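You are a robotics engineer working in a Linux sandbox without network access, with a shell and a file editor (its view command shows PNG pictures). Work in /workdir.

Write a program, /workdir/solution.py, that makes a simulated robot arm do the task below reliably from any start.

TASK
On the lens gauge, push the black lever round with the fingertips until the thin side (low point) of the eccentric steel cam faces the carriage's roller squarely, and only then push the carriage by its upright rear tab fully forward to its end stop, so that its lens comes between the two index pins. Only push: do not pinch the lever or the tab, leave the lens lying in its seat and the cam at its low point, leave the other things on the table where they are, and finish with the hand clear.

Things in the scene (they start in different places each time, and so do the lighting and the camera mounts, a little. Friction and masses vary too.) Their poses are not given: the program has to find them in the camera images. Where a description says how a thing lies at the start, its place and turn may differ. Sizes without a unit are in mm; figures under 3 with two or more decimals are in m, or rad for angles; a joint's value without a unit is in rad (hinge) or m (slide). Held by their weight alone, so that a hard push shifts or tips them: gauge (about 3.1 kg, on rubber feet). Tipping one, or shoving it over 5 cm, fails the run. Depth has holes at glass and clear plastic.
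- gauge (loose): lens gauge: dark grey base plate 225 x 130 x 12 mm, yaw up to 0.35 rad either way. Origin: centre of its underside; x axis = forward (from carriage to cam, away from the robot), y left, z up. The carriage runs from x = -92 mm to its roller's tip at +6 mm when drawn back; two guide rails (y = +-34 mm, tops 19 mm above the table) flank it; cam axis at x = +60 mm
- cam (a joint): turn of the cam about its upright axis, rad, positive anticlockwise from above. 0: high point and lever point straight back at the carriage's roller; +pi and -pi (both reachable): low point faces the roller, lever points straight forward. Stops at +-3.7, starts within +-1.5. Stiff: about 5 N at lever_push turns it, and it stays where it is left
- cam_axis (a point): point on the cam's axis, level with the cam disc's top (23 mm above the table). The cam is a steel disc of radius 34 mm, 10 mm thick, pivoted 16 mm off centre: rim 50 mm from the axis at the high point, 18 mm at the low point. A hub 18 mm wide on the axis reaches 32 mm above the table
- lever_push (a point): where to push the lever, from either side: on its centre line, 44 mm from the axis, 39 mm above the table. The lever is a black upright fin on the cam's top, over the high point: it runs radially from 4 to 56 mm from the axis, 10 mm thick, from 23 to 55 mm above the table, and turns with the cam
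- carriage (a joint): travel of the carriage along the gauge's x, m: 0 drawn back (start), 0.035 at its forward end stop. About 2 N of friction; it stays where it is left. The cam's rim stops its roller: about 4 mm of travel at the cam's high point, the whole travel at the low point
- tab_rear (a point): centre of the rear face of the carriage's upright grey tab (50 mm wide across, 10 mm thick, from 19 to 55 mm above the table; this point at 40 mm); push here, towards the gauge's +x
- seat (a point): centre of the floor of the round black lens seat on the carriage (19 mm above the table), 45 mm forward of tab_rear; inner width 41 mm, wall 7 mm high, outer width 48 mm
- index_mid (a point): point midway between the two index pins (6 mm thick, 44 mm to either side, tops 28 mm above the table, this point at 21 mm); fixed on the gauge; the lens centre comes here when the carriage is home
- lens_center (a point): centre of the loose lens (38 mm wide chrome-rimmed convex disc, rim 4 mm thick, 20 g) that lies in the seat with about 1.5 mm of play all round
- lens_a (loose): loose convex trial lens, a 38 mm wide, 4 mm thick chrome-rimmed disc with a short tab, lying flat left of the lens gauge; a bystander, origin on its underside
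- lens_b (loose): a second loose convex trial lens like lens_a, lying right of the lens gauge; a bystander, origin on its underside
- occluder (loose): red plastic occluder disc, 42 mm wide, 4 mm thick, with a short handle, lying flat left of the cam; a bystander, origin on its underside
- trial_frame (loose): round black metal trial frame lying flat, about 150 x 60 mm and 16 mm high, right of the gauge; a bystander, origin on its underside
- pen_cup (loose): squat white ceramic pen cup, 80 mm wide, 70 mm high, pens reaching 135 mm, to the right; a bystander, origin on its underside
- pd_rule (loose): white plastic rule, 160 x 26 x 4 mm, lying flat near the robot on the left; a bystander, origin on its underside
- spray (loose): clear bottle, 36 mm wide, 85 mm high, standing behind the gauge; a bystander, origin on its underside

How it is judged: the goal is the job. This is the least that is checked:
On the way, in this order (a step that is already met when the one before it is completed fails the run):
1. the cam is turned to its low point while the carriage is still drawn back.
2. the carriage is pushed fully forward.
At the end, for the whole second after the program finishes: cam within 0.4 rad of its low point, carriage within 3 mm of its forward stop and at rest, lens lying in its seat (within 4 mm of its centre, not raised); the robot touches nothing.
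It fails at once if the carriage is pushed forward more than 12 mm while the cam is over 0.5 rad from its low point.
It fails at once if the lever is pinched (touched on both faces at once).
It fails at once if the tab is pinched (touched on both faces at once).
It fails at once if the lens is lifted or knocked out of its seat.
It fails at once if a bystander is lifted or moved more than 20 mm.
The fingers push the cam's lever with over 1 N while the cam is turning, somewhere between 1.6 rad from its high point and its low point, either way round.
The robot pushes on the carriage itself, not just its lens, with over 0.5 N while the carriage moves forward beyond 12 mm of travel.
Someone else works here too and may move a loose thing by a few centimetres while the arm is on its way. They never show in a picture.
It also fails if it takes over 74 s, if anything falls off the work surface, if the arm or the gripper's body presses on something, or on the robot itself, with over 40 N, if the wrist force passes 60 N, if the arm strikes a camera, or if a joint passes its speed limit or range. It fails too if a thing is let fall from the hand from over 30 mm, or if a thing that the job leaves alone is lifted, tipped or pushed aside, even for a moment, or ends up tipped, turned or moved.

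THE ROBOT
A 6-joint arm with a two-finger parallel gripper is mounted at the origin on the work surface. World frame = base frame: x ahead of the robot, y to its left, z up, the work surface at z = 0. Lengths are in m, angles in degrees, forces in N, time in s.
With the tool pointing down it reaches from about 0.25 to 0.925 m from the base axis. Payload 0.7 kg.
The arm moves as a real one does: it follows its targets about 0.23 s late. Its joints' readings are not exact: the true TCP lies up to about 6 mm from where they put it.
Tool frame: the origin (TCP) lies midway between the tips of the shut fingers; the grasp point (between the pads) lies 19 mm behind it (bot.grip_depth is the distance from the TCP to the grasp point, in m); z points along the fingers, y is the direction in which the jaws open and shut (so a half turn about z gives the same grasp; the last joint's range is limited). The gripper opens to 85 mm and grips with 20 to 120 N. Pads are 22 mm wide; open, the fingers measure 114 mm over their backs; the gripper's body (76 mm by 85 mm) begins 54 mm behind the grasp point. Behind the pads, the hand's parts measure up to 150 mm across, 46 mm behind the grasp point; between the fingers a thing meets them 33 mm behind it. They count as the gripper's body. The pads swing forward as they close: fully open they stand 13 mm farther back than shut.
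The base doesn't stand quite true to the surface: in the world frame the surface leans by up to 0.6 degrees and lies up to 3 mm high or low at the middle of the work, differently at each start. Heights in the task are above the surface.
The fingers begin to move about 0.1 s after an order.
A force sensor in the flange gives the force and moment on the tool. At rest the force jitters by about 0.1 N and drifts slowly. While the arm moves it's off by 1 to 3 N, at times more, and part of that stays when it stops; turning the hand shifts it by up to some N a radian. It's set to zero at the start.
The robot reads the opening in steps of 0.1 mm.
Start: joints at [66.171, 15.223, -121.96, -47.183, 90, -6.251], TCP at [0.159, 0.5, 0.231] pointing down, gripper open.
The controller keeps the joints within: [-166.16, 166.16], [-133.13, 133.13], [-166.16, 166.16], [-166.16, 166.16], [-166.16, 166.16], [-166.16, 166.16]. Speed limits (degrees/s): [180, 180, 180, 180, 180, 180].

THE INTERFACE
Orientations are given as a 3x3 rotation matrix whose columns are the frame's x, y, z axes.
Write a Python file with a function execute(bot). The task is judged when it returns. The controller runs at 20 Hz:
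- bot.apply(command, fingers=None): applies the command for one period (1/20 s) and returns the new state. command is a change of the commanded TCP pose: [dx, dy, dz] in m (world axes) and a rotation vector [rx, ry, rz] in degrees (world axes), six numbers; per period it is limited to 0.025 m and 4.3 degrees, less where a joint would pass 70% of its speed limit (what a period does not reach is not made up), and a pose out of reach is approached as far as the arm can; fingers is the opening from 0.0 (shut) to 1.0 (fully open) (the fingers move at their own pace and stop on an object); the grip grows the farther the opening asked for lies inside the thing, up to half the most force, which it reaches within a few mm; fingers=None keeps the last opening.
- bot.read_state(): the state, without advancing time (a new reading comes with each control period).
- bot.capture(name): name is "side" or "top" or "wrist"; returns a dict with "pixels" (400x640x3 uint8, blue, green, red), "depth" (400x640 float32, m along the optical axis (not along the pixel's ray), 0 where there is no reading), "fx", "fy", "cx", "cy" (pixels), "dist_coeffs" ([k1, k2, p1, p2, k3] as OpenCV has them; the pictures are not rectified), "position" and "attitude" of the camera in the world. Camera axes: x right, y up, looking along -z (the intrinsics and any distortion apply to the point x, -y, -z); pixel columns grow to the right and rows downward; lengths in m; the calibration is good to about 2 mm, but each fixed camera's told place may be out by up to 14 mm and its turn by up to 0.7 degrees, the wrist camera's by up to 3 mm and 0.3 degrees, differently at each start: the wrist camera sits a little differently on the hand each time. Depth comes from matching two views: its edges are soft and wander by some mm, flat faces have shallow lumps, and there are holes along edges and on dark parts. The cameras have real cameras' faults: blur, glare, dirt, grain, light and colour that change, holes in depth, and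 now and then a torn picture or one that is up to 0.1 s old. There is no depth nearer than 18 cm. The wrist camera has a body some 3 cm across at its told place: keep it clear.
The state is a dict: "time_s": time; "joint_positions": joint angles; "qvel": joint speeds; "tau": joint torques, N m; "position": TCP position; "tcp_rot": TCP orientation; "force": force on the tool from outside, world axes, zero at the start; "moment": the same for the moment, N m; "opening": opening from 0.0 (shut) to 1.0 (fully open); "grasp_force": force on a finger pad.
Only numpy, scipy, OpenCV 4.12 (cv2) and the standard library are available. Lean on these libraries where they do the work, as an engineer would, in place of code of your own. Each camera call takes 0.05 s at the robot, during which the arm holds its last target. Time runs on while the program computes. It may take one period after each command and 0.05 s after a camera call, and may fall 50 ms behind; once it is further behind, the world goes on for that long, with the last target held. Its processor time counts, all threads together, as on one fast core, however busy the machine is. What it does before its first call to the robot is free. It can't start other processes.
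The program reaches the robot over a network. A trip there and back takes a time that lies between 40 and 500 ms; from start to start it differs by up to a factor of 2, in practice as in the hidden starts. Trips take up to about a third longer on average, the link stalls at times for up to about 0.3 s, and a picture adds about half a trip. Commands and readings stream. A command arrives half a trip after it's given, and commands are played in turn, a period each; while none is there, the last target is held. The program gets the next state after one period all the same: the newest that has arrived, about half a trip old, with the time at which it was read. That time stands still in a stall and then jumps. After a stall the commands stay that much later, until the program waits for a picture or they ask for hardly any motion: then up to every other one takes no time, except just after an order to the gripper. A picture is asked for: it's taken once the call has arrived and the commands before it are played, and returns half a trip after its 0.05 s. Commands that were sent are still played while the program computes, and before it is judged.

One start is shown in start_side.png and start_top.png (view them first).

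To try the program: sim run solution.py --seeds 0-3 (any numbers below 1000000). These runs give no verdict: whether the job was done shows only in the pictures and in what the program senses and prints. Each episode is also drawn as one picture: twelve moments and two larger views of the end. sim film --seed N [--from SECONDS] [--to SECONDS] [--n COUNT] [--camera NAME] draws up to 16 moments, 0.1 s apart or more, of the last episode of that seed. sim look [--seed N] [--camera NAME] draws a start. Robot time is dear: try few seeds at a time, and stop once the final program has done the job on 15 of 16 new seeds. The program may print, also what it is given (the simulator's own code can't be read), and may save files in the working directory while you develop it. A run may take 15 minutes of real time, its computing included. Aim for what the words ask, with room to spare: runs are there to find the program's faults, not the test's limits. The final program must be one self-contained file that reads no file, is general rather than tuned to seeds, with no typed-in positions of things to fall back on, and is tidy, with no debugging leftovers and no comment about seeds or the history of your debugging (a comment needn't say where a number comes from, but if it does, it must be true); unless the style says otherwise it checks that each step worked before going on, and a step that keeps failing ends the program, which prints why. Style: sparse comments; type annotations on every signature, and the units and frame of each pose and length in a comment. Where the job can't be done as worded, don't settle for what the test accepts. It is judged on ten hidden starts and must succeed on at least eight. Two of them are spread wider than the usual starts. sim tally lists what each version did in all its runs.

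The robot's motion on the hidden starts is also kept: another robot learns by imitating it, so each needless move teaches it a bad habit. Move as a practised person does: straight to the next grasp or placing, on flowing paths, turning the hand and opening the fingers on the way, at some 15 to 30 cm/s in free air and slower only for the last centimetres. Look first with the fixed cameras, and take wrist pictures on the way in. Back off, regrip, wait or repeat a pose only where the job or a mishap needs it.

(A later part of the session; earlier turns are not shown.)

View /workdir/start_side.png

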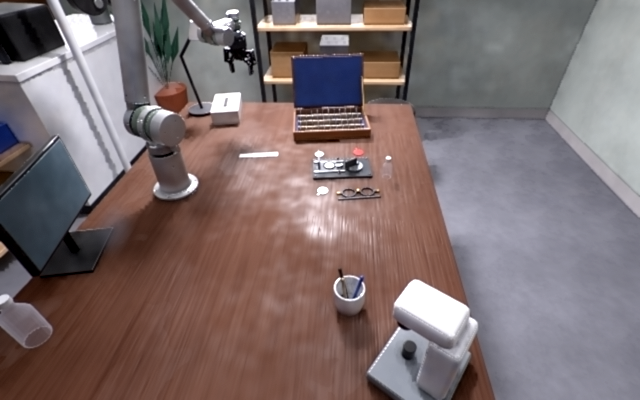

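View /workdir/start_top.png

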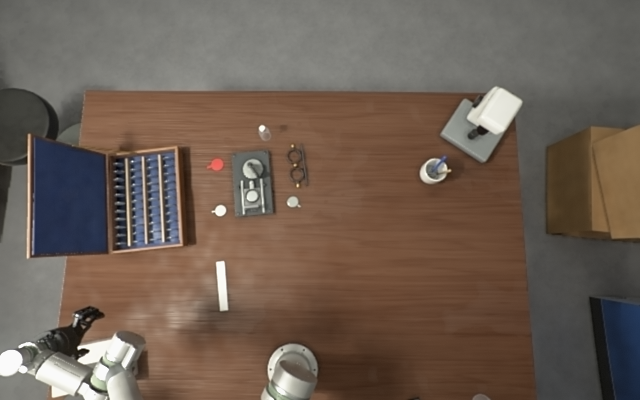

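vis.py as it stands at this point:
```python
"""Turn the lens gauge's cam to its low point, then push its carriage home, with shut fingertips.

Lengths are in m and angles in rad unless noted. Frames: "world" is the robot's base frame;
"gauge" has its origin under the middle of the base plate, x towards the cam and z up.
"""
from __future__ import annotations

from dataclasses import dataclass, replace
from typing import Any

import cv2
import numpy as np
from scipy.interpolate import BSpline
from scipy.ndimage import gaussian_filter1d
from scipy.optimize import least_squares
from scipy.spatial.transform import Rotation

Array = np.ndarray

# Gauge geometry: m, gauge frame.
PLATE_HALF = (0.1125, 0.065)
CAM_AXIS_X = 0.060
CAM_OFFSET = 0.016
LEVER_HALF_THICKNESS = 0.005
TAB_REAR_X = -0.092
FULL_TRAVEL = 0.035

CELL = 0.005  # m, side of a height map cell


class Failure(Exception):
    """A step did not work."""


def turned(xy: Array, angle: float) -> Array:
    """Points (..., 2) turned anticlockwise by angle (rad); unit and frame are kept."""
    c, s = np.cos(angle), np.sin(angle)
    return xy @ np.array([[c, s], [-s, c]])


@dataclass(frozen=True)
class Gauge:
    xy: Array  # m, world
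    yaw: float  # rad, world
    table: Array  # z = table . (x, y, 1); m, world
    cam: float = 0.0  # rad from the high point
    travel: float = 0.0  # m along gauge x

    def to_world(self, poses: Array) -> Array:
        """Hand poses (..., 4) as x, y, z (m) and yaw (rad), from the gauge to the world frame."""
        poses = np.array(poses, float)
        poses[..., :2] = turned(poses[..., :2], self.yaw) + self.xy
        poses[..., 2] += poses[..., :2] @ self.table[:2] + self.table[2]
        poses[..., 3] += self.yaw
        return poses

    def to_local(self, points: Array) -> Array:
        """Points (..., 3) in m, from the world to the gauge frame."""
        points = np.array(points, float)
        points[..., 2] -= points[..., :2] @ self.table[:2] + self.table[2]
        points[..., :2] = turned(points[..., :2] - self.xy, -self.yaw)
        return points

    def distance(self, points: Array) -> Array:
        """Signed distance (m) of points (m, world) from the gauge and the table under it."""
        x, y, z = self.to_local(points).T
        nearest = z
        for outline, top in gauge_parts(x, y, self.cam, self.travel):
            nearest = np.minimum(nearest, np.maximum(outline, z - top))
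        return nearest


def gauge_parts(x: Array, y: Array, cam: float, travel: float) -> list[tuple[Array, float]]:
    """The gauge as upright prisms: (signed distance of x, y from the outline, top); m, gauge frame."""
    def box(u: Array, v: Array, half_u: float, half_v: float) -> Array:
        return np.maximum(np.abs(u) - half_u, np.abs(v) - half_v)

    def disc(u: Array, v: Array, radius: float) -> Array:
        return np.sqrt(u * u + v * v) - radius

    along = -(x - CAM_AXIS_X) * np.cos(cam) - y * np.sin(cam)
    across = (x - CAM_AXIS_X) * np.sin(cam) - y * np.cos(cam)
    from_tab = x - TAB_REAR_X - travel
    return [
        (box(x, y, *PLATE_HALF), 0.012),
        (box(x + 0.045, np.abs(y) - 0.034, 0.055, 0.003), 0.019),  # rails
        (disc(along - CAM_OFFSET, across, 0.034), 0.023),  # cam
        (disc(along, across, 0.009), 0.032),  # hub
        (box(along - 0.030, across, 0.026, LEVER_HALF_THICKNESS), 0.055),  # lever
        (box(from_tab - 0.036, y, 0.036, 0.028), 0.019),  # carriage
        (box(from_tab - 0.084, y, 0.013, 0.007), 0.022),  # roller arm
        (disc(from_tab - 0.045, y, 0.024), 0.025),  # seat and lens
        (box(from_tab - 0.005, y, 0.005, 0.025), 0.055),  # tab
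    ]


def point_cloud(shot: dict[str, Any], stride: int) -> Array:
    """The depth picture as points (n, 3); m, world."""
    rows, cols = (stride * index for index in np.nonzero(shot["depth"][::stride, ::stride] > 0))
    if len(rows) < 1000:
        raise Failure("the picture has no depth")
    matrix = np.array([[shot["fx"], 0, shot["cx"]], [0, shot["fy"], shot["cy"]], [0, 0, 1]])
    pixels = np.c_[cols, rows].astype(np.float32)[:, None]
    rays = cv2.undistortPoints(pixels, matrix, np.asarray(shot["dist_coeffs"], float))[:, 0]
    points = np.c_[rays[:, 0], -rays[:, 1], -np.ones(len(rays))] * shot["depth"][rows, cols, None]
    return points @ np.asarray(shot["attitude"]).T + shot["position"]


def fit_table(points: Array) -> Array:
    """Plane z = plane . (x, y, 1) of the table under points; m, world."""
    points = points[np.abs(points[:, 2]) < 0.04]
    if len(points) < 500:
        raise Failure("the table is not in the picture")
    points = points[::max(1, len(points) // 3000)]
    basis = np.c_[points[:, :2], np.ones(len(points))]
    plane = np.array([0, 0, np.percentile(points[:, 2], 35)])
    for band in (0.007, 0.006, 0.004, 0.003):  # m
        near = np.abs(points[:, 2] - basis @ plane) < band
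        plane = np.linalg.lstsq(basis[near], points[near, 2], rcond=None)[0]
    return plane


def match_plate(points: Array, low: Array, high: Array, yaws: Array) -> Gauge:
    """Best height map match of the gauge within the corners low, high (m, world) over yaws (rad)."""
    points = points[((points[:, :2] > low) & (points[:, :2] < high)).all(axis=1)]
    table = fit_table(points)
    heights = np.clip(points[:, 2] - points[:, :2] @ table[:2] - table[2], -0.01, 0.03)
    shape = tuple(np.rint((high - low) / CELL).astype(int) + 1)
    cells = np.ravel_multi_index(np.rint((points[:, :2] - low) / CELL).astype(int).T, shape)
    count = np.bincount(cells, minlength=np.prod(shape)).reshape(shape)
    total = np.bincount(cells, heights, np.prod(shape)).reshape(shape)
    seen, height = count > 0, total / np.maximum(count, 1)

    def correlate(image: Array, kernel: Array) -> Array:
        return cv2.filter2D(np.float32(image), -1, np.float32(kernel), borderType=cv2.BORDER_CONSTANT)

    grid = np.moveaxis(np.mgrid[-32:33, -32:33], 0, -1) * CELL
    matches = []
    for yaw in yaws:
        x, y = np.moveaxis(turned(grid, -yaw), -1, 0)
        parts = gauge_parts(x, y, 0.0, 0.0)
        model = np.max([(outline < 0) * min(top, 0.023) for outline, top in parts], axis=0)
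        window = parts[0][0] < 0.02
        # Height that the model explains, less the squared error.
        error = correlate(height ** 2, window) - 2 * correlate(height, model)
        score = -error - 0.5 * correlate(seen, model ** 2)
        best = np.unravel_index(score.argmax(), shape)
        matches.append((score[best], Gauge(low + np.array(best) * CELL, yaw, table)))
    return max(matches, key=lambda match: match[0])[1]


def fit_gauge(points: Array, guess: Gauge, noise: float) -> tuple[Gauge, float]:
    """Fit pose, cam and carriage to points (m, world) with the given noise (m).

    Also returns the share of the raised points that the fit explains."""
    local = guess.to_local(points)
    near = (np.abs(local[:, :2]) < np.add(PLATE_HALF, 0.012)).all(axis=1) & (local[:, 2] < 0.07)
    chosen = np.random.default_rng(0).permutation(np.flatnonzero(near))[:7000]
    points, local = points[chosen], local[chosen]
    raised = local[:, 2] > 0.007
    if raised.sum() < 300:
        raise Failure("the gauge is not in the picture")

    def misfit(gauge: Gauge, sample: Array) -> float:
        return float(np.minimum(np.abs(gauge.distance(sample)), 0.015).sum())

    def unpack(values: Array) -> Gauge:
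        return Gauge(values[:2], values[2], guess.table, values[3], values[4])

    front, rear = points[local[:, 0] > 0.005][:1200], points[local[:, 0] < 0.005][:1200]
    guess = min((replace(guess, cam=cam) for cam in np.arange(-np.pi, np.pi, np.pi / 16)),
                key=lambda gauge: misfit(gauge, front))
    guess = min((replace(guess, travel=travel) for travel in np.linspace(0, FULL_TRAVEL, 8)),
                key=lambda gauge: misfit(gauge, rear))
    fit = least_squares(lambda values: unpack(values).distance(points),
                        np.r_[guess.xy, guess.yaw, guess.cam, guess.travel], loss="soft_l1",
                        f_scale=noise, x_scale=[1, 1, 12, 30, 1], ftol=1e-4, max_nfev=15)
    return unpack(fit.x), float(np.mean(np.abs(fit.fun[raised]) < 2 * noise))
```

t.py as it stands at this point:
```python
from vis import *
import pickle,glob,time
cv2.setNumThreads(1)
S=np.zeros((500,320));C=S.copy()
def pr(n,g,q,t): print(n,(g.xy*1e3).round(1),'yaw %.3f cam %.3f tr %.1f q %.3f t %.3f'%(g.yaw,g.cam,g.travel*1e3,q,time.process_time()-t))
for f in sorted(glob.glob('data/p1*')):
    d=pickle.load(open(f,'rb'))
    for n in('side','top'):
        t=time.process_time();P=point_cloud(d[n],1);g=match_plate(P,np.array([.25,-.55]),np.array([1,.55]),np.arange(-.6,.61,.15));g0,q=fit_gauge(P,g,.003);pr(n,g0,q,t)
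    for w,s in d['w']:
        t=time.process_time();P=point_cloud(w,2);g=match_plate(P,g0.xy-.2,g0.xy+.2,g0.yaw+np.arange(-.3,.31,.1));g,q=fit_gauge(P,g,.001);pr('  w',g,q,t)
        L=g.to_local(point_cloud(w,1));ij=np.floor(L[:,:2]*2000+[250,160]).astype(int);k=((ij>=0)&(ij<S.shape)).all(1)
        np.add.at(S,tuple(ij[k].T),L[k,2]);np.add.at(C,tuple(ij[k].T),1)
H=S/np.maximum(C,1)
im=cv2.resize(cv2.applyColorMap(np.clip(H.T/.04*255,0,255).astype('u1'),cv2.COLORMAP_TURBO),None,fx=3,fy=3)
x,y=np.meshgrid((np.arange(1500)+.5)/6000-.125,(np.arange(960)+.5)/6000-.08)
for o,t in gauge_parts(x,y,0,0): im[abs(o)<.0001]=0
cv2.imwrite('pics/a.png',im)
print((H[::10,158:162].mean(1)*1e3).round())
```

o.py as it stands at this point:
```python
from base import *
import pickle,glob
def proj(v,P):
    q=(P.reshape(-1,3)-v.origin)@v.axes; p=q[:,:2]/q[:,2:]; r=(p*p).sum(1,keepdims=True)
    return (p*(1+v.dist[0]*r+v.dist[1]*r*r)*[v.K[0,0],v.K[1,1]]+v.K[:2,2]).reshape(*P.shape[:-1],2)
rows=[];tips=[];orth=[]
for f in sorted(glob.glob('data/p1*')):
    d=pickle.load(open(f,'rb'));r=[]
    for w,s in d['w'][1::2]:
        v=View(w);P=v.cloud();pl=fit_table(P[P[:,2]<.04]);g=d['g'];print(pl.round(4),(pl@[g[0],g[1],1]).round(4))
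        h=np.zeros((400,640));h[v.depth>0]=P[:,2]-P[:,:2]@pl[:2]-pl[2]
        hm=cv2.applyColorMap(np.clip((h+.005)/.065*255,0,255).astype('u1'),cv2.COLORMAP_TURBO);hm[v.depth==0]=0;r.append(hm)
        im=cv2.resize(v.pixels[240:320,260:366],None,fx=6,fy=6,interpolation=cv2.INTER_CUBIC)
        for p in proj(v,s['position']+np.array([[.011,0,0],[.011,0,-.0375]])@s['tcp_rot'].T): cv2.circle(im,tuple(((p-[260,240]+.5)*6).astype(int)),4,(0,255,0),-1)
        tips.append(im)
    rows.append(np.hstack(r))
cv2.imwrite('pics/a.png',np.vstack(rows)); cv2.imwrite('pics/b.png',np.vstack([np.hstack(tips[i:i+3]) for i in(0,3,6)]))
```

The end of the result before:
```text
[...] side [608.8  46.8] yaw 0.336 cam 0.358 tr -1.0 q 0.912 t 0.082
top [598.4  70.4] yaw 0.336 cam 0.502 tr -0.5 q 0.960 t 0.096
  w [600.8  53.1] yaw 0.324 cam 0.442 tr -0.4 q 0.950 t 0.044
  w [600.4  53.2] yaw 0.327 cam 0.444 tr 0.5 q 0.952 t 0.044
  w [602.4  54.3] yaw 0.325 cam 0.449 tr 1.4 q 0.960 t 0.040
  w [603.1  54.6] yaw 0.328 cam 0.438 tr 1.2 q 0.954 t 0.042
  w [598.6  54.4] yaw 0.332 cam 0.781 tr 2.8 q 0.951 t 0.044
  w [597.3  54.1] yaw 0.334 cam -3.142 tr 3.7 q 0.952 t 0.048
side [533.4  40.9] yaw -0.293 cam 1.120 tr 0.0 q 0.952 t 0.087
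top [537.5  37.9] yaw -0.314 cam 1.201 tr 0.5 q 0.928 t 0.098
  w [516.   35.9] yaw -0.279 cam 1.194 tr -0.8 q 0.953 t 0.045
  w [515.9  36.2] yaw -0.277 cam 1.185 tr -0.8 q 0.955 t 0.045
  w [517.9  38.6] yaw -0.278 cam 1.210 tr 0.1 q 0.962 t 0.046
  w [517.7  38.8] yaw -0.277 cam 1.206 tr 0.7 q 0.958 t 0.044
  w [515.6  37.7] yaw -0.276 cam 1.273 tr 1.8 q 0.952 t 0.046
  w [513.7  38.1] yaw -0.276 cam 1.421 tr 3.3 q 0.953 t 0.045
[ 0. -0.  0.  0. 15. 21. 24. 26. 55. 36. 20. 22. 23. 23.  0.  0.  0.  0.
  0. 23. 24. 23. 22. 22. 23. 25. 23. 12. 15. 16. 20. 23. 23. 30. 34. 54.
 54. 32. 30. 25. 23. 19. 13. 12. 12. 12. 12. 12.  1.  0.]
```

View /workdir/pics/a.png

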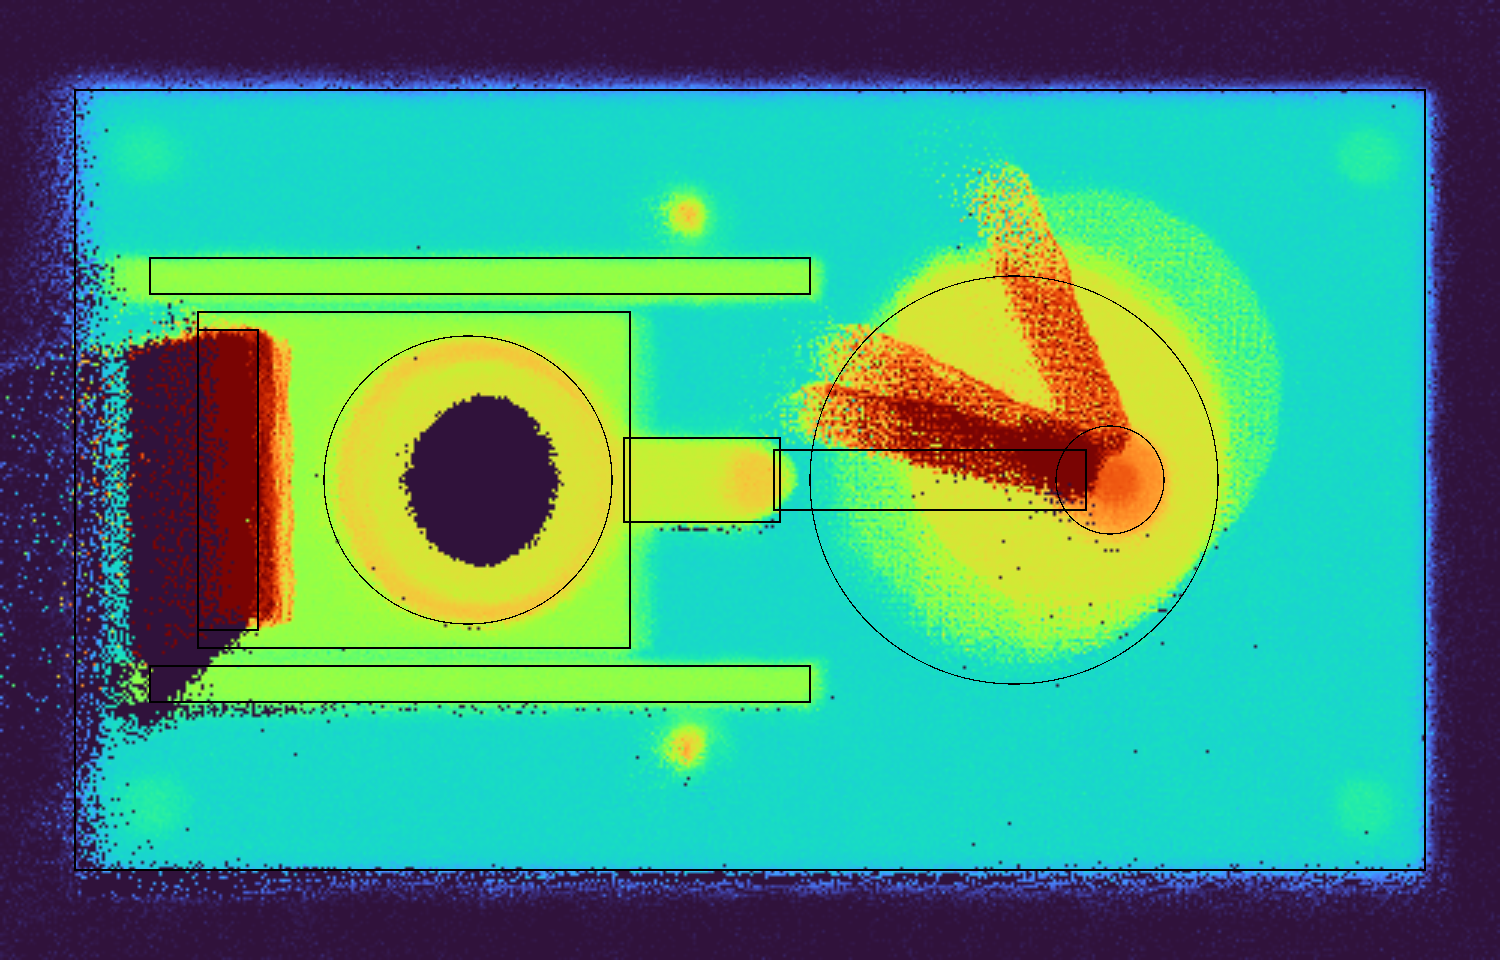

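```bash
cd /workdir; python3 - <<'E'
s=open('vis.py').read()
a=s.index('    def distance(self'); b=s.index('def point_cloud')
s=s[:a]+'''    def distance(self, points: Array, eye: Array) -> Array:
        """Signed distance (m) of points from the gauge and table as seen from eye; m, world."""
        x, y, z = np.ascontiguousarray(self.to_local(points).T)
        eye_x, eye_y, eye_z = self.to_local(eye)
        slope_x, slope_y = (eye_x - x) / (eye_z - z), (eye_y - y) / (eye_z - z)
        nearest = z
        for part in gauge_parts(self.cam, self.travel):
            # Soft depth edges smear along the line of sight, so a part's shadow counts as solid.
            below = part.top - z
            outline = np.minimum(part.outline(x, y), part.outline(x + below * slope_x, y + below * slope_y))
            nearest = np.minimum(nearest, np.maximum(outline, -below))
        return nearest


@dataclass(frozen=True)
class Part:
    """An upright box, or a cylinder if half_size is one radius; m and rad, gauge frame."""
    x: float
    y: float
    half_size: tuple[float, ...]
    top: float
    angle: float = 0.0

    def outline(self, x: Array, y: Array) -> Array:
        """Signed distance of x, y from the outline; m, gauge frame."""
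        u, v = x - self.x, y - self.y
        if len(self.half_size) == 1:
            return np.sqrt(u * u + v * v) - self.half_size[0]
        if self.angle:
            c, s = np.cos(self.angle), np.sin(self.angle)
            u, v = c * u + s * v, c * v - s * u
        return np.maximum(np.abs(u) - self.half_size[0], np.abs(v) - self.half_size[1])


def gauge_parts(cam: float, travel: float) -> list[Part]:
    """The gauge's solids (m, gauge frame) at a cam angle (rad) and carriage travel (m)."""
    c, s = np.cos(cam), np.sin(cam)
    tab = TAB_REAR_X + travel
    return [
        Part(0, 0, PLATE_HALF, 0.012),
        *(Part(-0.048, y, (0.058, 0.003), 0.019) for y in (-0.034, 0.034)),  # rails
        *(Part(-0.012, y, (0.003,), 0.028) for y in (-0.044, 0.044)),  # index pins
        Part(CAM_AXIS_X - 0.016 * c, -0.016 * s, (0.034,), 0.023),  # cam
        Part(CAM_AXIS_X, 0, (0.009,), 0.032),  # hub
        Part(CAM_AXIS_X - 0.030 * c, -0.030 * s, (0.026, LEVER_HALF_THICKNESS), 0.055, cam),  # lever
        Part(tab + 0.036, 0, (0.036, 0.028), 0.019),  # carriage
        Part(tab + 0.084, 0, (0.013, 0.007), 0.023),  # roller arm
        Part(tab + 0.045, 0, (0.024,), 0.0245),  # seat and lens
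        Part(tab + 0.005, 0, (0.005, 0.025), 0.055),  # tab
    ]


'''+s[b:]
s=s.replace("CAM_OFFSET = 0.016\n","")
s=s.replace("""        parts = gauge_parts(x, y, 0.0, 0.0)
        model = np.max([(outline < 0) * min(top, 0.023) for outline, top in parts], axis=0)
        window = parts[0][0] < 0.02""","""        model = np.max([(part.outline(x, y) < 0) * min(part.top, 0.023) for part in parts], axis=0)
        window = parts[0].outline(x, y) < 0.02""").replace("    matches = []\n","    parts, matches = gauge_parts(0.0, 0.0), []\n")
s=s.replace("fit_gauge(points: Array, guess","fit_gauge(points: Array, eye: Array, guess").replace("distance(sample)","distance(sample, eye)").replace("distance(points),","distance(points, eye),").replace("[:7000]","[:5000]").replace("[:1200]","[:800]")
open('vis.py','w').write(s)
t=open('t.py').read()
t=t.replace("fit_gauge(P,g,.003)","fit_gauge(P,d[n]['position'],g,.003)").replace("fit_gauge(P,g,.001)","fit_gauge(P,w['position'],g,.001)").replace("for o,t in gauge_parts(x,y,0,0): im[abs(o)<.0001]=0","for p in gauge_parts(0,0): im[abs(p.outline(x,y))<.0001]=0")
open('t.py','w').write(t)
E
OPENBLAS_NUM_THREADS=1 python3 t.py
cat vis.py > probe2.py; cat >> probe2.py <<'E'
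import pickle,os
def down(yaw):
    c,s=np.cos(yaw),np.sin(yaw); return np.array([[c,s,0],[s,-c,0],[0,0,-1.]])
def execute(bot):
    s=bot.read_state(); cur=[s['position'].copy(),s['tcp_rot'].copy()]; d={'w':[],'log':[]}
    d['top']=sh=bot.capture('top');P=point_cloud(sh,1);g,q=fit_gauge(P,sh['position'],match_plate(P,np.array([.25,-.55]),np.array([1,.55]),np.arange(-.6,.61,.15)),.003)
    def step(p,tag):
        R=down(p[3]); st=bot.apply(np.r_[p[:3]-cur[0],Rotation.from_matrix(R@cur[1].T).as_rotvec(degrees=True)],0.); cur[:]=p[:3],R
        d['log'].append((tag,st['time_s'],g.to_local(p[:3]),g.to_local(st['position']),st['force']@st['tcp_rot']));return st
    def U(T): u=np.linspace(0,1,int(T*20)+1)[1:]; return 3*u*u-2*u**3
    def go(l,T,tag='go'):
        a=np.r_[cur[0],np.arctan2(cur[1][1,0],cur[1][0,0])];b=g.to_world(l)
        for u in U(T): step(a+(b-a)*u,tag)
    def look(g):
        for _ in range(3): bot.apply(np.zeros(6))
        w=bot.capture('wrist');P=point_cloud(w,2);g,q=fit_gauge(P,w['position'],match_plate(P,g.xy-.2,g.xy+.2,g.yaw+np.arange(-.3,.31,.1)),.001);d['w'].append((w,bot.read_state()));print(g,q);return g
    sg=np.sign(g.cam)
    def lev(c,z): return np.r_[turned(np.array([-.044,sg*.016]),c)+[.06,0],z,c-sg*np.pi/2]
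    go(lev(g.cam-sg*.25,.115),2.8);g=look(g);c0=g.cam-sg*.25
    go(lev(c0,.037),.9)
    for u in U(3.5): step(g.to_world(lev(c0+(sg*np.pi-c0)*u,.037)),'arc')
    d['w'].append((bot.capture('wrist'),bot.read_state()))
    go(lev(sg*(np.pi-.2),.04),.4);go(lev(sg*(np.pi-.3),.11),.7);g=look(g)
    go([-.02,0,.11,0],1.3);g=look(g)
    go([-.118,0,.075,0],.8);go([-.118,0,.037,0],.6)
    f0=bot.read_state()['force']
    for x in np.arange(-.118,-.060,.0006):
        st=step(g.to_world([x,0,.037,0]),'tab')
        if np.linalg.norm(st['force']-f0)>8: break
    for _ in range(10): step(g.to_world([x,0,.037,0]),'tab')
    go([x-.012,0,.04,0],.4);go([-.06,0,.13,0],.9);g=look(g)
    pickle.dump(d,open(f'/workdir/data/p2_{len(os.listdir("/workdir/data"))}.pkl','wb'))
E
sim run probe2.py --seeds 1; python3 -c "
import pickle,glob
d=pickle.load(open(glob.glob('data/p2*')[0],'rb'))
for i,(t,ts,c,p,f) in enumerate(d['log']):
    if (t=='arc' and i%3==0) or (t=='tab' and (i%3==0 or c[0]>-.07)): print(t,round(ts,2),(c*1e3).round(1),(p*1e3).round(1),f.round(1))
"
```

```text
side [ 640.8 -130.8] yaw -0.339 cam 0.204 tr 0.7 q 0.984 t 0.115
top [ 655.4 -135.9] yaw -0.323 cam 0.190 tr -2.8 q 0.974 t 0.107
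  w [ 640.3 -131.4] yaw -0.323 cam 0.235 tr 0.7 q 0.969 t 0.050
  w [ 640.5 -131.6] yaw -0.324 cam 0.231 tr -0.1 q 0.970 t 0.050
  w [ 642.7 -131.1] yaw -0.324 cam 0.214 tr -0.2 q 0.976 t 0.058
  w [ 643.2 -131.1] yaw -0.326 cam 0.211 tr -0.4 q 0.975 t 0.055
  w [ 641.7 -131.3] yaw -0.333 cam 0.201 tr -0.3 q 0.971 t 0.057
  w [ 642.8 -129.9] yaw -0.314 cam -3.142 tr -0.7 q 0.964 t 0.062
side [609.2  45.9] yaw 0.338 cam 0.348 tr -2.5 q 0.940 t 0.099
top [597.7  70. ] yaw 0.329 cam 0.485 tr -0.7 q 0.969 t 0.111
  w [600.8  53.7] yaw 0.328 cam 0.451 tr -0.5 q 0.967 t 0.053
  w [600.4  53.8] yaw 0.331 cam 0.461 tr 0.5 q 0.969 t 0.050
  w [603.6  54.9] yaw 0.329 cam 0.442 tr 0.3 q 0.976 t 0.050
  w [604.2  55.1] yaw 0.331 cam 0.432 tr 0.0 q 0.971 t 0.056
  w [601.3  55.1] yaw 0.326 cam 0.500 tr 0.0 q 0.969 t 0.068
  w [600.9  54.9] yaw 0.322 cam -0.563 tr 0.1 q 0.966 t 0.062
side [534.1  38.8] yaw -0.297 cam 1.064 tr -1.0 q 0.975 t 0.099
top [536.7  37.4] yaw -0.308 cam 1.194 tr 0.4 q 0.934 t 0.105
  w [516.3  36. ] yaw -0.277 cam 1.185 tr -1.1 q 0.973 t 0.068
  w [516.4  36.1] yaw -0.277 cam 1.176 tr -1.0 q 0.976 t 0.055
  w [518.6  38.4] yaw -0.280 cam 1.193 tr -0.6 q 0.978 t 0.054
  w [518.9  38.6] yaw -0.275 cam 1.204 tr -0.4 q 0.978 t 0.059
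  w [517.7  37. ] yaw -0.281 cam 1.114 tr -0.4 q 0.968 t 0.060
  w [518.4  36.9] yaw -0.271 cam -1.363 tr -1.5 q 0.970 t 0.080
[ 4.  2.  0. 21. 10. 10. 12. 54. 54. 19. 20. 25. 23.  0.  0.  0.  0.  0.
  0. 23. 26. 22. 22. 23. 25. 26. 22. 12. 16. 18. 23. 24. 24. 36. 31. 46.
 52. 32. 30. 24. 24. 17. 13. 12. 12. 12. 12. 12.  0.  0.]
seed 1: stopped at 12.73 s: the force at the wrist passed 60 N (12.73 s, 0.15 s of it while the program computed)
  peaks (forces smoothed over 0.04 s; joint_speed as a share of its limit): {'wrist_N': 60.76, 'joint_speed': 0.43}
  printed:
    Gauge(xy=array([0.60504437, 0.05498609]), yaw=np.float64(0.32961999679205023), table=array([-0.02007722, -0.00083368,  0.00745512]), cam=np.float64(0.4382112092379557), travel=np.float64(-0.000333126228402812)) 0.9697691025946203
    Gauge(xy=array([0.60095232, 0.04795882]), yaw=np.float64(0.3275488610470528), table=array([-0.02043816, -0.0039699 ,  0.008561  ]), cam=np.float64(-3.1095782981567384), travel=np.float64(0.009650001985026552)) 0.9190613026819924
    Gauge(xy=array([0.63197442, 0.06440511]), yaw=np.float64(0.333037413458579), table=array([-0.02075743, -0.00196805,  0.00774719]), cam=np.float64(-0.028958384738055714), travel=np.float64(-0.033010962131090164)) 0.9208285385500575
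seed 1 drawn, picture: /workdir/pics/film_5_1.png
1 run
Traceback (most recent call last):
  File "<string>", line 3, in <module>
    d=pickle.load(open(glob.glob('data/p2*')[0],'rb'))
                       ~~~~~~~~~~~~~~~~~~~~~^^^
IndexError: list index out of range
```

View /workdir/pics/film_5_1.png

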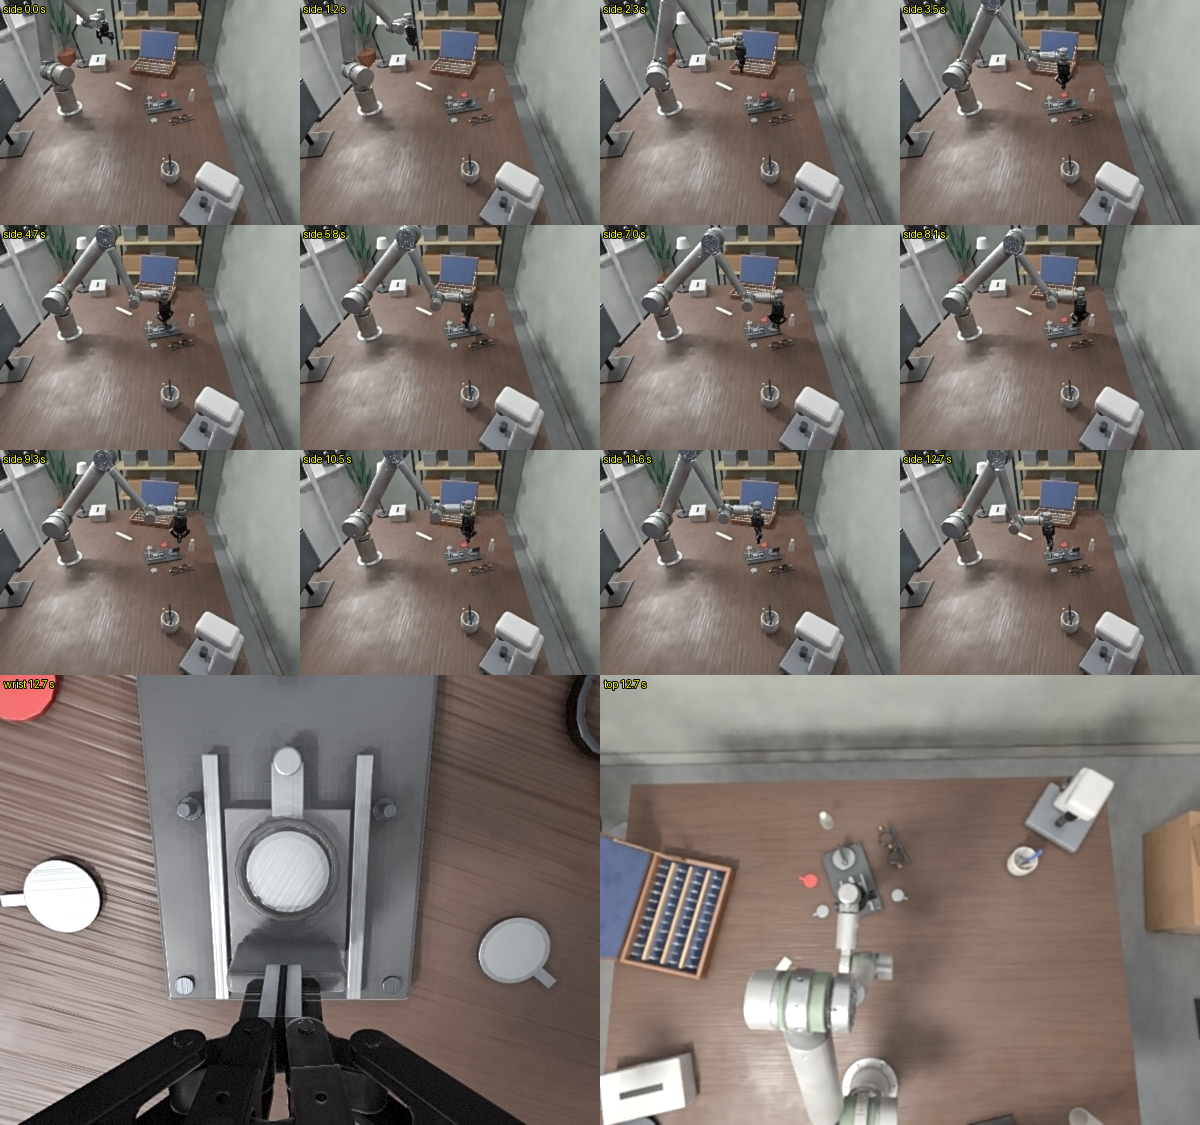

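```bash
cd /workdir; python3 - <<'E'
s=open('probe2.py').read()
s=s.replace("match_plate(P,g.xy-.2,g.xy+.2,g.yaw+np.arange(-.3,.31,.1)),.001)","g if d['w'] else match_plate(P,g.xy-.2,g.xy+.2,g.yaw+np.arange(-.3,.31,.1)),.001)").replace("go([-.02,0,.11,0],1.3)","go([.0,0,.125,0.3*sg],1.3)").replace("go([-.06,0,.13,0],.9)","go([-.075,0,.14,0],.9)")
open('probe2.py','w').write(s)
E
sim run probe2.py --seeds 1; python3 -c "
import pickle,glob
d=pickle.load(open(glob.glob('data/p2*')[0],'rb'))
for i,(t,ts,c,p,f) in enumerate(d['log']):
    if (t=='arc' and i%3==0) or (t=='tab' and (i%3==0 or c[0]>-.07)) or (t=='go' and i%6==0): print(t,round(ts,2),(c*1e3).round(1),(p*1e3).round(1),f.round(1))
import cv2,numpy as np
w=[x['pixels'] for x,_ in d['w']];cv2.imwrite('pics/a.png',np.vstack([np.hstack(w[:3]),np.hstack(w[3:]+[w[0]*0])]))
"
```

View /workdir/pics/a.png

```text
seed 1: ran (20.83 s, 0.1 s of it while the program computed)
  peaks (forces smoothed over 0.04 s; joint_speed as a share of its limit): {'wrist_N': 43.92, 'joint_speed': 0.39}
  printed:
    Gauge(xy=array([0.60504437, 0.05498609]), yaw=np.float64(0.32961999679205023), table=array([-0.02007722, -0.00083368,  0.00745512]), cam=np.float64(0.4382112092379557), travel=np.float64(-0.000333126228402812)) 0.9697691025946203
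    Gauge(xy=array([0.60144938, 0.04803898]), yaw=np.float64(0.3321676140389217), table=array([-0.02007722, -0.00083368,  0.00745512]), cam=np.float64(3.1632839396586343), travel=np.float64(0.00867587586373232)) 0.8796272979098464
    Gauge(xy=array([0.60018185, 0.05256881]), yaw=np.float64(0.33568110260698325), table=array([-0.02007722, -0.00083368,  0.00745512]), cam=np.float64(-3.1520422133146484), travel=np.float64(5.366680345621088e-05)) 0.977045177045177
    Gauge(xy=array([0.60137832, 0.05476203]), yaw=np.float64(0.3290239394270719), table=array([-0.02007722, -0.00083368,  0.00745512]), cam=np.float64(-3.134534491929951), travel=np.float64(0.03401980619863665)) 0.9585979769466008
seed 1 drawn, picture: /workdir/pics/film_6_1.png
1 run
go 0.27 [-276.6  548.5  227.8] [-276.8  549.   227.9] [ 0.  -0.1  0. ]
go 0.59 [-264.4  525.7  223. ] [-276.   549.   228.3] [-0.1 -0.4  0.4]
go 0.88 [-237.2  474.7  212.4] [-264.8  528.1  224.2] [ 0.1 -1.2  0. ]
go 1.16 [-199.3  403.7  197.7] [-240.2  483.   214.8] [-1.8 -1.6  0.7]
go 1.47 [-154.9  320.7  180.5] [-202.2  413.6  203.3] [-1.7 -1.6  0.5]
go 1.78 [-108.4  233.6  162.4] [-158.5  332.4  187.3] [-4.9 -2.  -0.5]
go 2.08 [-64.1 150.6 145.2] [-117.3  248.1  167.6] [-5.3 -1.4  0.2]
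go 2.38 [-26.2  79.6 130.4] [-72.8 165.1 150.7] [-7.2  0.4 -0.3]
go 2.69 [  1.   28.7 119.8] [-32.2  90.2 136.1] [-7.6  2.6 -0.5]
go 2.99 [ 13.2   5.8 115.1] [ -4.1  36.3 125. ] [-8.1  4.1  0.3]
go 3.65 [11.8 19.1 99.3] [ 11.4  22.5 114.4] [-8.4  4.1  0.1]
go 3.95 [13.  12.3 62.8] [ 13.   19.3 101.4] [-8.2  4.9  0.2]
go 4.25 [13.8  7.6 37.7] [14.6 12.7 67.5] [-7.7  4.8 -0. ]
arc 4.4 [13.7  7.2 37. ] [13.9 10.1 50.9] [-8.   4.5 -0.5]
arc 4.54 [13.5  5.5 37. ] [13.2  8.7 41.2] [-8.   4.4  0.1]
arc 4.7 [13.2  2.5 37. ] [13.2  7.7 38.1] [-8.   4.7 -0. ]
arc 4.85 [13.2 -1.7 37. ] [12.9  6.2 37.5] [-7.9  3.8 -0.6]
arc 4.99 [13.7 -6.8 37. ] [12.2  3.8 37.1] [-8.   4.3 -0.4]
arc 5.15 [ 15.  -12.8  37. ] [11.6 -0.1 36.8] [-8.2  3.4 -0.4]
arc 5.31 [ 17.3 -19.3  37. ] [12.8 -5.6 37.4] [-8.5  3.  -0.2]
arc 5.42 [ 21.  -25.9  37. ] [13.  -9.3 37.2] [-13.8   5.1  -4.3]
arc 5.6 [ 26.  -32.2  37. ] [ 15.  -16.7  36.9] [-14.7   4.2  -4.1]
arc 5.74 [ 32.4 -37.8  37. ] [ 17.9 -23.1  36.7] [-14.    3.9  -4.2]
arc 5.88 [ 39.9 -42.3  37. ] [ 22.1 -29.5  36.7] [-13.5   3.8  -4. ]
arc 6.04 [ 48.2 -45.3  37. ] [ 28.3 -36.1  36.7] [-12.2   3.9  -4.2]
arc 6.2 [ 56.9 -46.7  37. ] [ 36.  -41.5  36.8] [-12.1   1.7  -3.8]
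arc 6.35 [ 65.7 -46.5  37. ] [ 44.1 -45.1  36.8] [-11.4   0.6  -2.9]
arc 6.47 [ 73.9 -44.7  37. ] [ 50.7 -47.4  36.7] [-8.1 -5.  -2.9]
arc 6.65 [ 81.4 -41.6  37. ] [ 59.5 -50.   35.9] [-7.1 -5.8 -2.3]
arc 6.8 [ 87.8 -37.7  37. ] [ 67.7 -49.3  35.9] [-5.8 -5.9 -1.4]
arc 6.95 [ 93.1 -33.2  37. ] [ 75.3 -47.1  36. ] [-5.3 -5.9 -2.5]
arc 7.1 [ 97.1 -28.6  37. ] [ 82.  -44.   36.1] [-4.4 -4.6 -1.9]
arc 7.24 [100.  -24.3  37. ] [ 87.4 -40.3  36.2] [-4.3 -3.1 -0.5]
arc 7.4 [102.  -20.6  37. ] [ 92.1 -36.   36.3] [-3.8 -1.4 -0.1]
arc 7.53 [103.3 -17.9  37. ] [ 95.2 -32.4  36.4] [-3.3 -0.4  1. ]
arc 7.67 [103.9 -16.3  37. ] [ 97.7 -29.   36.4] [-3.6  1.   1.2]
go 8.06 [103.8 -16.4  37.1] [101.2 -21.3  36.4] [-1.8 -1.4  1. ]
go 8.36 [100.1 -24.1  39.9] [101.7 -19.4  36.4] [-3.3 -2.6 -0.1]
go 8.67 [ 99.2 -25.5  60.4] [101.7 -20.   36.6] [1.2 1.1 0.8]
go 8.96 [ 97.6 -27.8 101.7] [100.4 -23.9  58.4] [2.  1.  0.8]
go 9.6 [ 99.1 -22.3 110.6] [102.4 -22.6 109.1] [ 1.7  1.5 -0. ]
go 9.9 [ 74.4 -16.7 114.1] [100.3 -22.5 112.3] [1.4 1.2 0.2]
go 10.2 [ 39.7  -8.9 119.2] [ 78.3 -17.6 115.4] [ 1.   0.9 -0.5]
go 10.5 [ 10.   -2.2 123.5] [ 45.4 -10.2 120.4] [-0.2  0.2  0.4]
go 11.15 [ -1.6  -4.6 124.4] [  1.9  -4.9 126.2] [-2.4 -0.7  0.4]
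go 11.45 [-48.2  -2.8 104.7] [ -3.8  -4.3 123.9] [-2.1 -0.3 -0.2]
go 11.74 [-107.1   -0.4   79.6] [-43.3  -2.9 106.7] [-2.6 -0.3 -0.4]
go 12.06 [-118.     0.    69.1] [-100.3   -1.1   85.6] [-4.  -1.1 -0.1]
go 12.35 [-118.     0.    42.9] [-115.4   -0.3   71.7] [-4.  -0.4 -0.3]
tab 12.64 [-116.8   -0.    37. ] [-117.7    0.3   46.3] [-4.2 -1.1 -0.4]
tab 12.8 [-115.   -0.   37.] [-118.     0.4   39.2] [-4.3 -0.9 -0.1]
tab 12.95 [-113.2   -0.    37. ] [-118.3    0.5   37.5] [-4.1 -1.  -0.6]
tab 13.1 [-111.4   -0.    37. ] [-117.2   -0.    37.4] [-4.4 -1.1 -0.2]
tab 13.25 [-109.6    0.    37. ] [-114.3   -1.3   37.8] [-4.1 -1.2 -0.3]
tab 13.4 [-107.8   -0.    37. ] [-112.3   -1.5   37.7] [-4.5 -0.6 -0.3]
tab 13.55 [-106.   -0.   37.] [-110.1   -0.6   37.6] [-4.1 -1.  -0.2]
tab 13.7 [-104.2   -0.    37. ] [-1.08e+02 -1.00e-01  3.75e+01] [-4.5 -0.9  0.4]
tab 13.83 [-102.4    0.    37. ] [-106.4    0.2   37.5] [-4.1 -0.7  0.4]
tab 14.0 [-100.6   -0.    37. ] [-104.3    0.2   37.5] [-4.4 -0.9  0.1]
tab 14.14 [-98.8   0.   37. ] [-102.6    0.2   37.5] [-4.6 -1.  -0.1]
tab 14.3 [-97.   0.  37.] [-100.7    0.2   37.5] [-4.6 -0.9  0. ]
tab 14.45 [-95.2  -0.   37. ] [-99.1   0.2  37.5] [-7.3 -1.7 -1.1]
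tab 14.6 [-93.4  -0.   37. ] [-97.5   0.2  37.5] [-6.3 -1.3 -1.4]
tab 14.75 [-91.6   0.   37. ] [-95.5   0.1  37.5] [-6.4 -0.8 -1.5]
tab 14.91 [-89.8  -0.   37. ] [-93.5   0.1  37.5] [-6.7 -1.2 -1.6]
tab 15.05 [-88.   0.  37.] [-91.8   0.1  37.5] [-6.8 -0.9 -1.4]
tab 15.18 [-86.2   0.   37. ] [-90.2   0.1  37.5] [-6.8 -0.2 -1.3]
tab 15.34 [-84.4  -0.   37. ] [-88.3   0.   37.5] [-6.5  0.  -0.9]
tab 15.51 [-82.6   0.   37. ] [-86.3   0.   37.5] [-6.4  0.2 -1.3]
tab 15.65 [-80.8   0.   37. ] [-84.5  -0.   37.6] [-6.8  0.5 -1. ]
tab 15.8 [-79.  -0.  37.] [-82.9  -0.   37.6] [-6.7  0.5 -1. ]
tab 15.95 [-77.2   0.   37. ] [-81.4   0.   37.5] [-7.   0.7 -1.3]
tab 16.1 [-75.4   0.   37. ] [-79.7   0.1  37.5] [-7.   1.1 -1.5]
tab 16.26 [-73.6  -0.   37. ] [-77.8   0.2  37.5] [-6.9  0.8 -1.3]
tab 16.4 [-71.8   0.   37. ] [-76.1   0.2  37.5] [-6.7  1.1 -1. ]
tab 16.54 [-70.   0.  37.] [-74.4   0.2  37.5] [-6.9  0.9 -1.1]
tab 16.6 [-69.4   0.   37. ] [-73.7   0.2  37.5] [-6.7  0.9 -0.9]
tab 16.65 [-68.8  -0.   37. ] [-73.1   0.2  37.5] [-6.7  0.9 -1.1]
tab 16.7 [-68.2  -0.   37. ] [-72.5   0.2  37.5] [-7.   0.7 -1. ]
tab 16.74 [-67.6  -0.   37. ] [-72.    0.2  37.5] [-6.6  0.6 -1.1]
tab 16.8 [-67.   0.  37.] [-71.3   0.2  37.5] [-6.9  1.2 -0.9]
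tab 16.85 [-66.4   0.   37. ] [-70.7   0.2  37.5] [-6.7  0.8 -0.8]
tab 16.9 [-65.8  -0.   37. ] [-70.1   0.2  37.5] [-6.5  1.2 -0.7]
tab 16.96 [-65.2  -0.   37. ] [-69.4   0.2  37.5] [-6.6  1.  -0.9]
tab 17.0 [-64.6   0.   37. ] [-68.9   0.2  37.5] [-6.8  1.1 -1. ]
tab 17.05 [-64.   0.  37.] [-68.3   0.2  37.5] [-6.7  1.2 -1. ]
tab 17.08 [-63.4  -0.   37. ] [-67.8   0.2  37.5] [-6.8  1.3 -0.8]
tab 17.13 [-62.8  -0.   37. ] [-67.2   0.2  37.5] [-6.9  0.8 -1. ]
tab 17.2 [-62.2  -0.   37. ] [-66.4   0.2  37.5] [-6.6  0.8 -0.6]
tab 17.25 [-61.6   0.   37. ] [-65.8   0.2  37.5] [-6.5  0.7 -0.6]
tab 17.3 [-61.   0.  37.] [-65.2   0.2  37.5] [-6.8  0.9 -0.7]
tab 17.34 [-60.4  -0.   37. ] [-64.7   0.2  37.5] [-6.7  1.2 -0.1]
tab 17.4 [-60.4  -0.   37. ] [-64.1   0.2  37.5] [-7.7  1.1 -1.5]
tab 17.45 [-60.4  -0.   37. ] [-64.    0.2  37.4] [-14.2   1.4  -8.1]
tab 17.49 [-60.4  -0.   37. ] [-63.9   0.2  37.3] [-17.3   1.4 -11.6]
tab 17.52 [-60.4  -0.   37. ] [-63.9   0.2  37.3] [-19.6   1.2 -14. ]
tab 17.61 [-60.4  -0.   37. ] [-63.8   0.2  37.2] [-27.5  -0.5 -22.9]
tab 17.65 [-60.4  -0.   37. ] [-63.8   0.2  37.1] [-29.8  -0.6 -25.6]
tab 17.7 [-60.4  -0.   37. ] [-63.8   0.2  37.1] [-31.   -1.  -26.9]
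tab 17.75 [-60.4  -0.   37. ] [-63.8   0.2  37.1] [-32.5  -1.1 -29.1]
tab 17.79 [-60.4  -0.   37. ] [-63.8   0.2  37. ] [-33.3  -1.5 -29.8]
tab 17.84 [-60.4  -0.   37. ] [-63.8   0.2  37. ] [-34.   -1.8 -30.6]
go 18.04 [-66.4  -0.   38.5] [-63.8   0.2  37. ] [-34.9  -1.8 -31.7]
go 18.36 [-72.5  -0.   43.4] [-64.2   1.2  36.9] [-4.  -1.4 -0.2]
go 18.64 [-73.5  -0.   81.7] [-69.8   2.8  43.2] [-3.8 -0.5 -0. ]
go 18.95 [-74.7   0.  127.4] [-73.4   1.5  78.1] [-3.7 -0.5  0.8]
```

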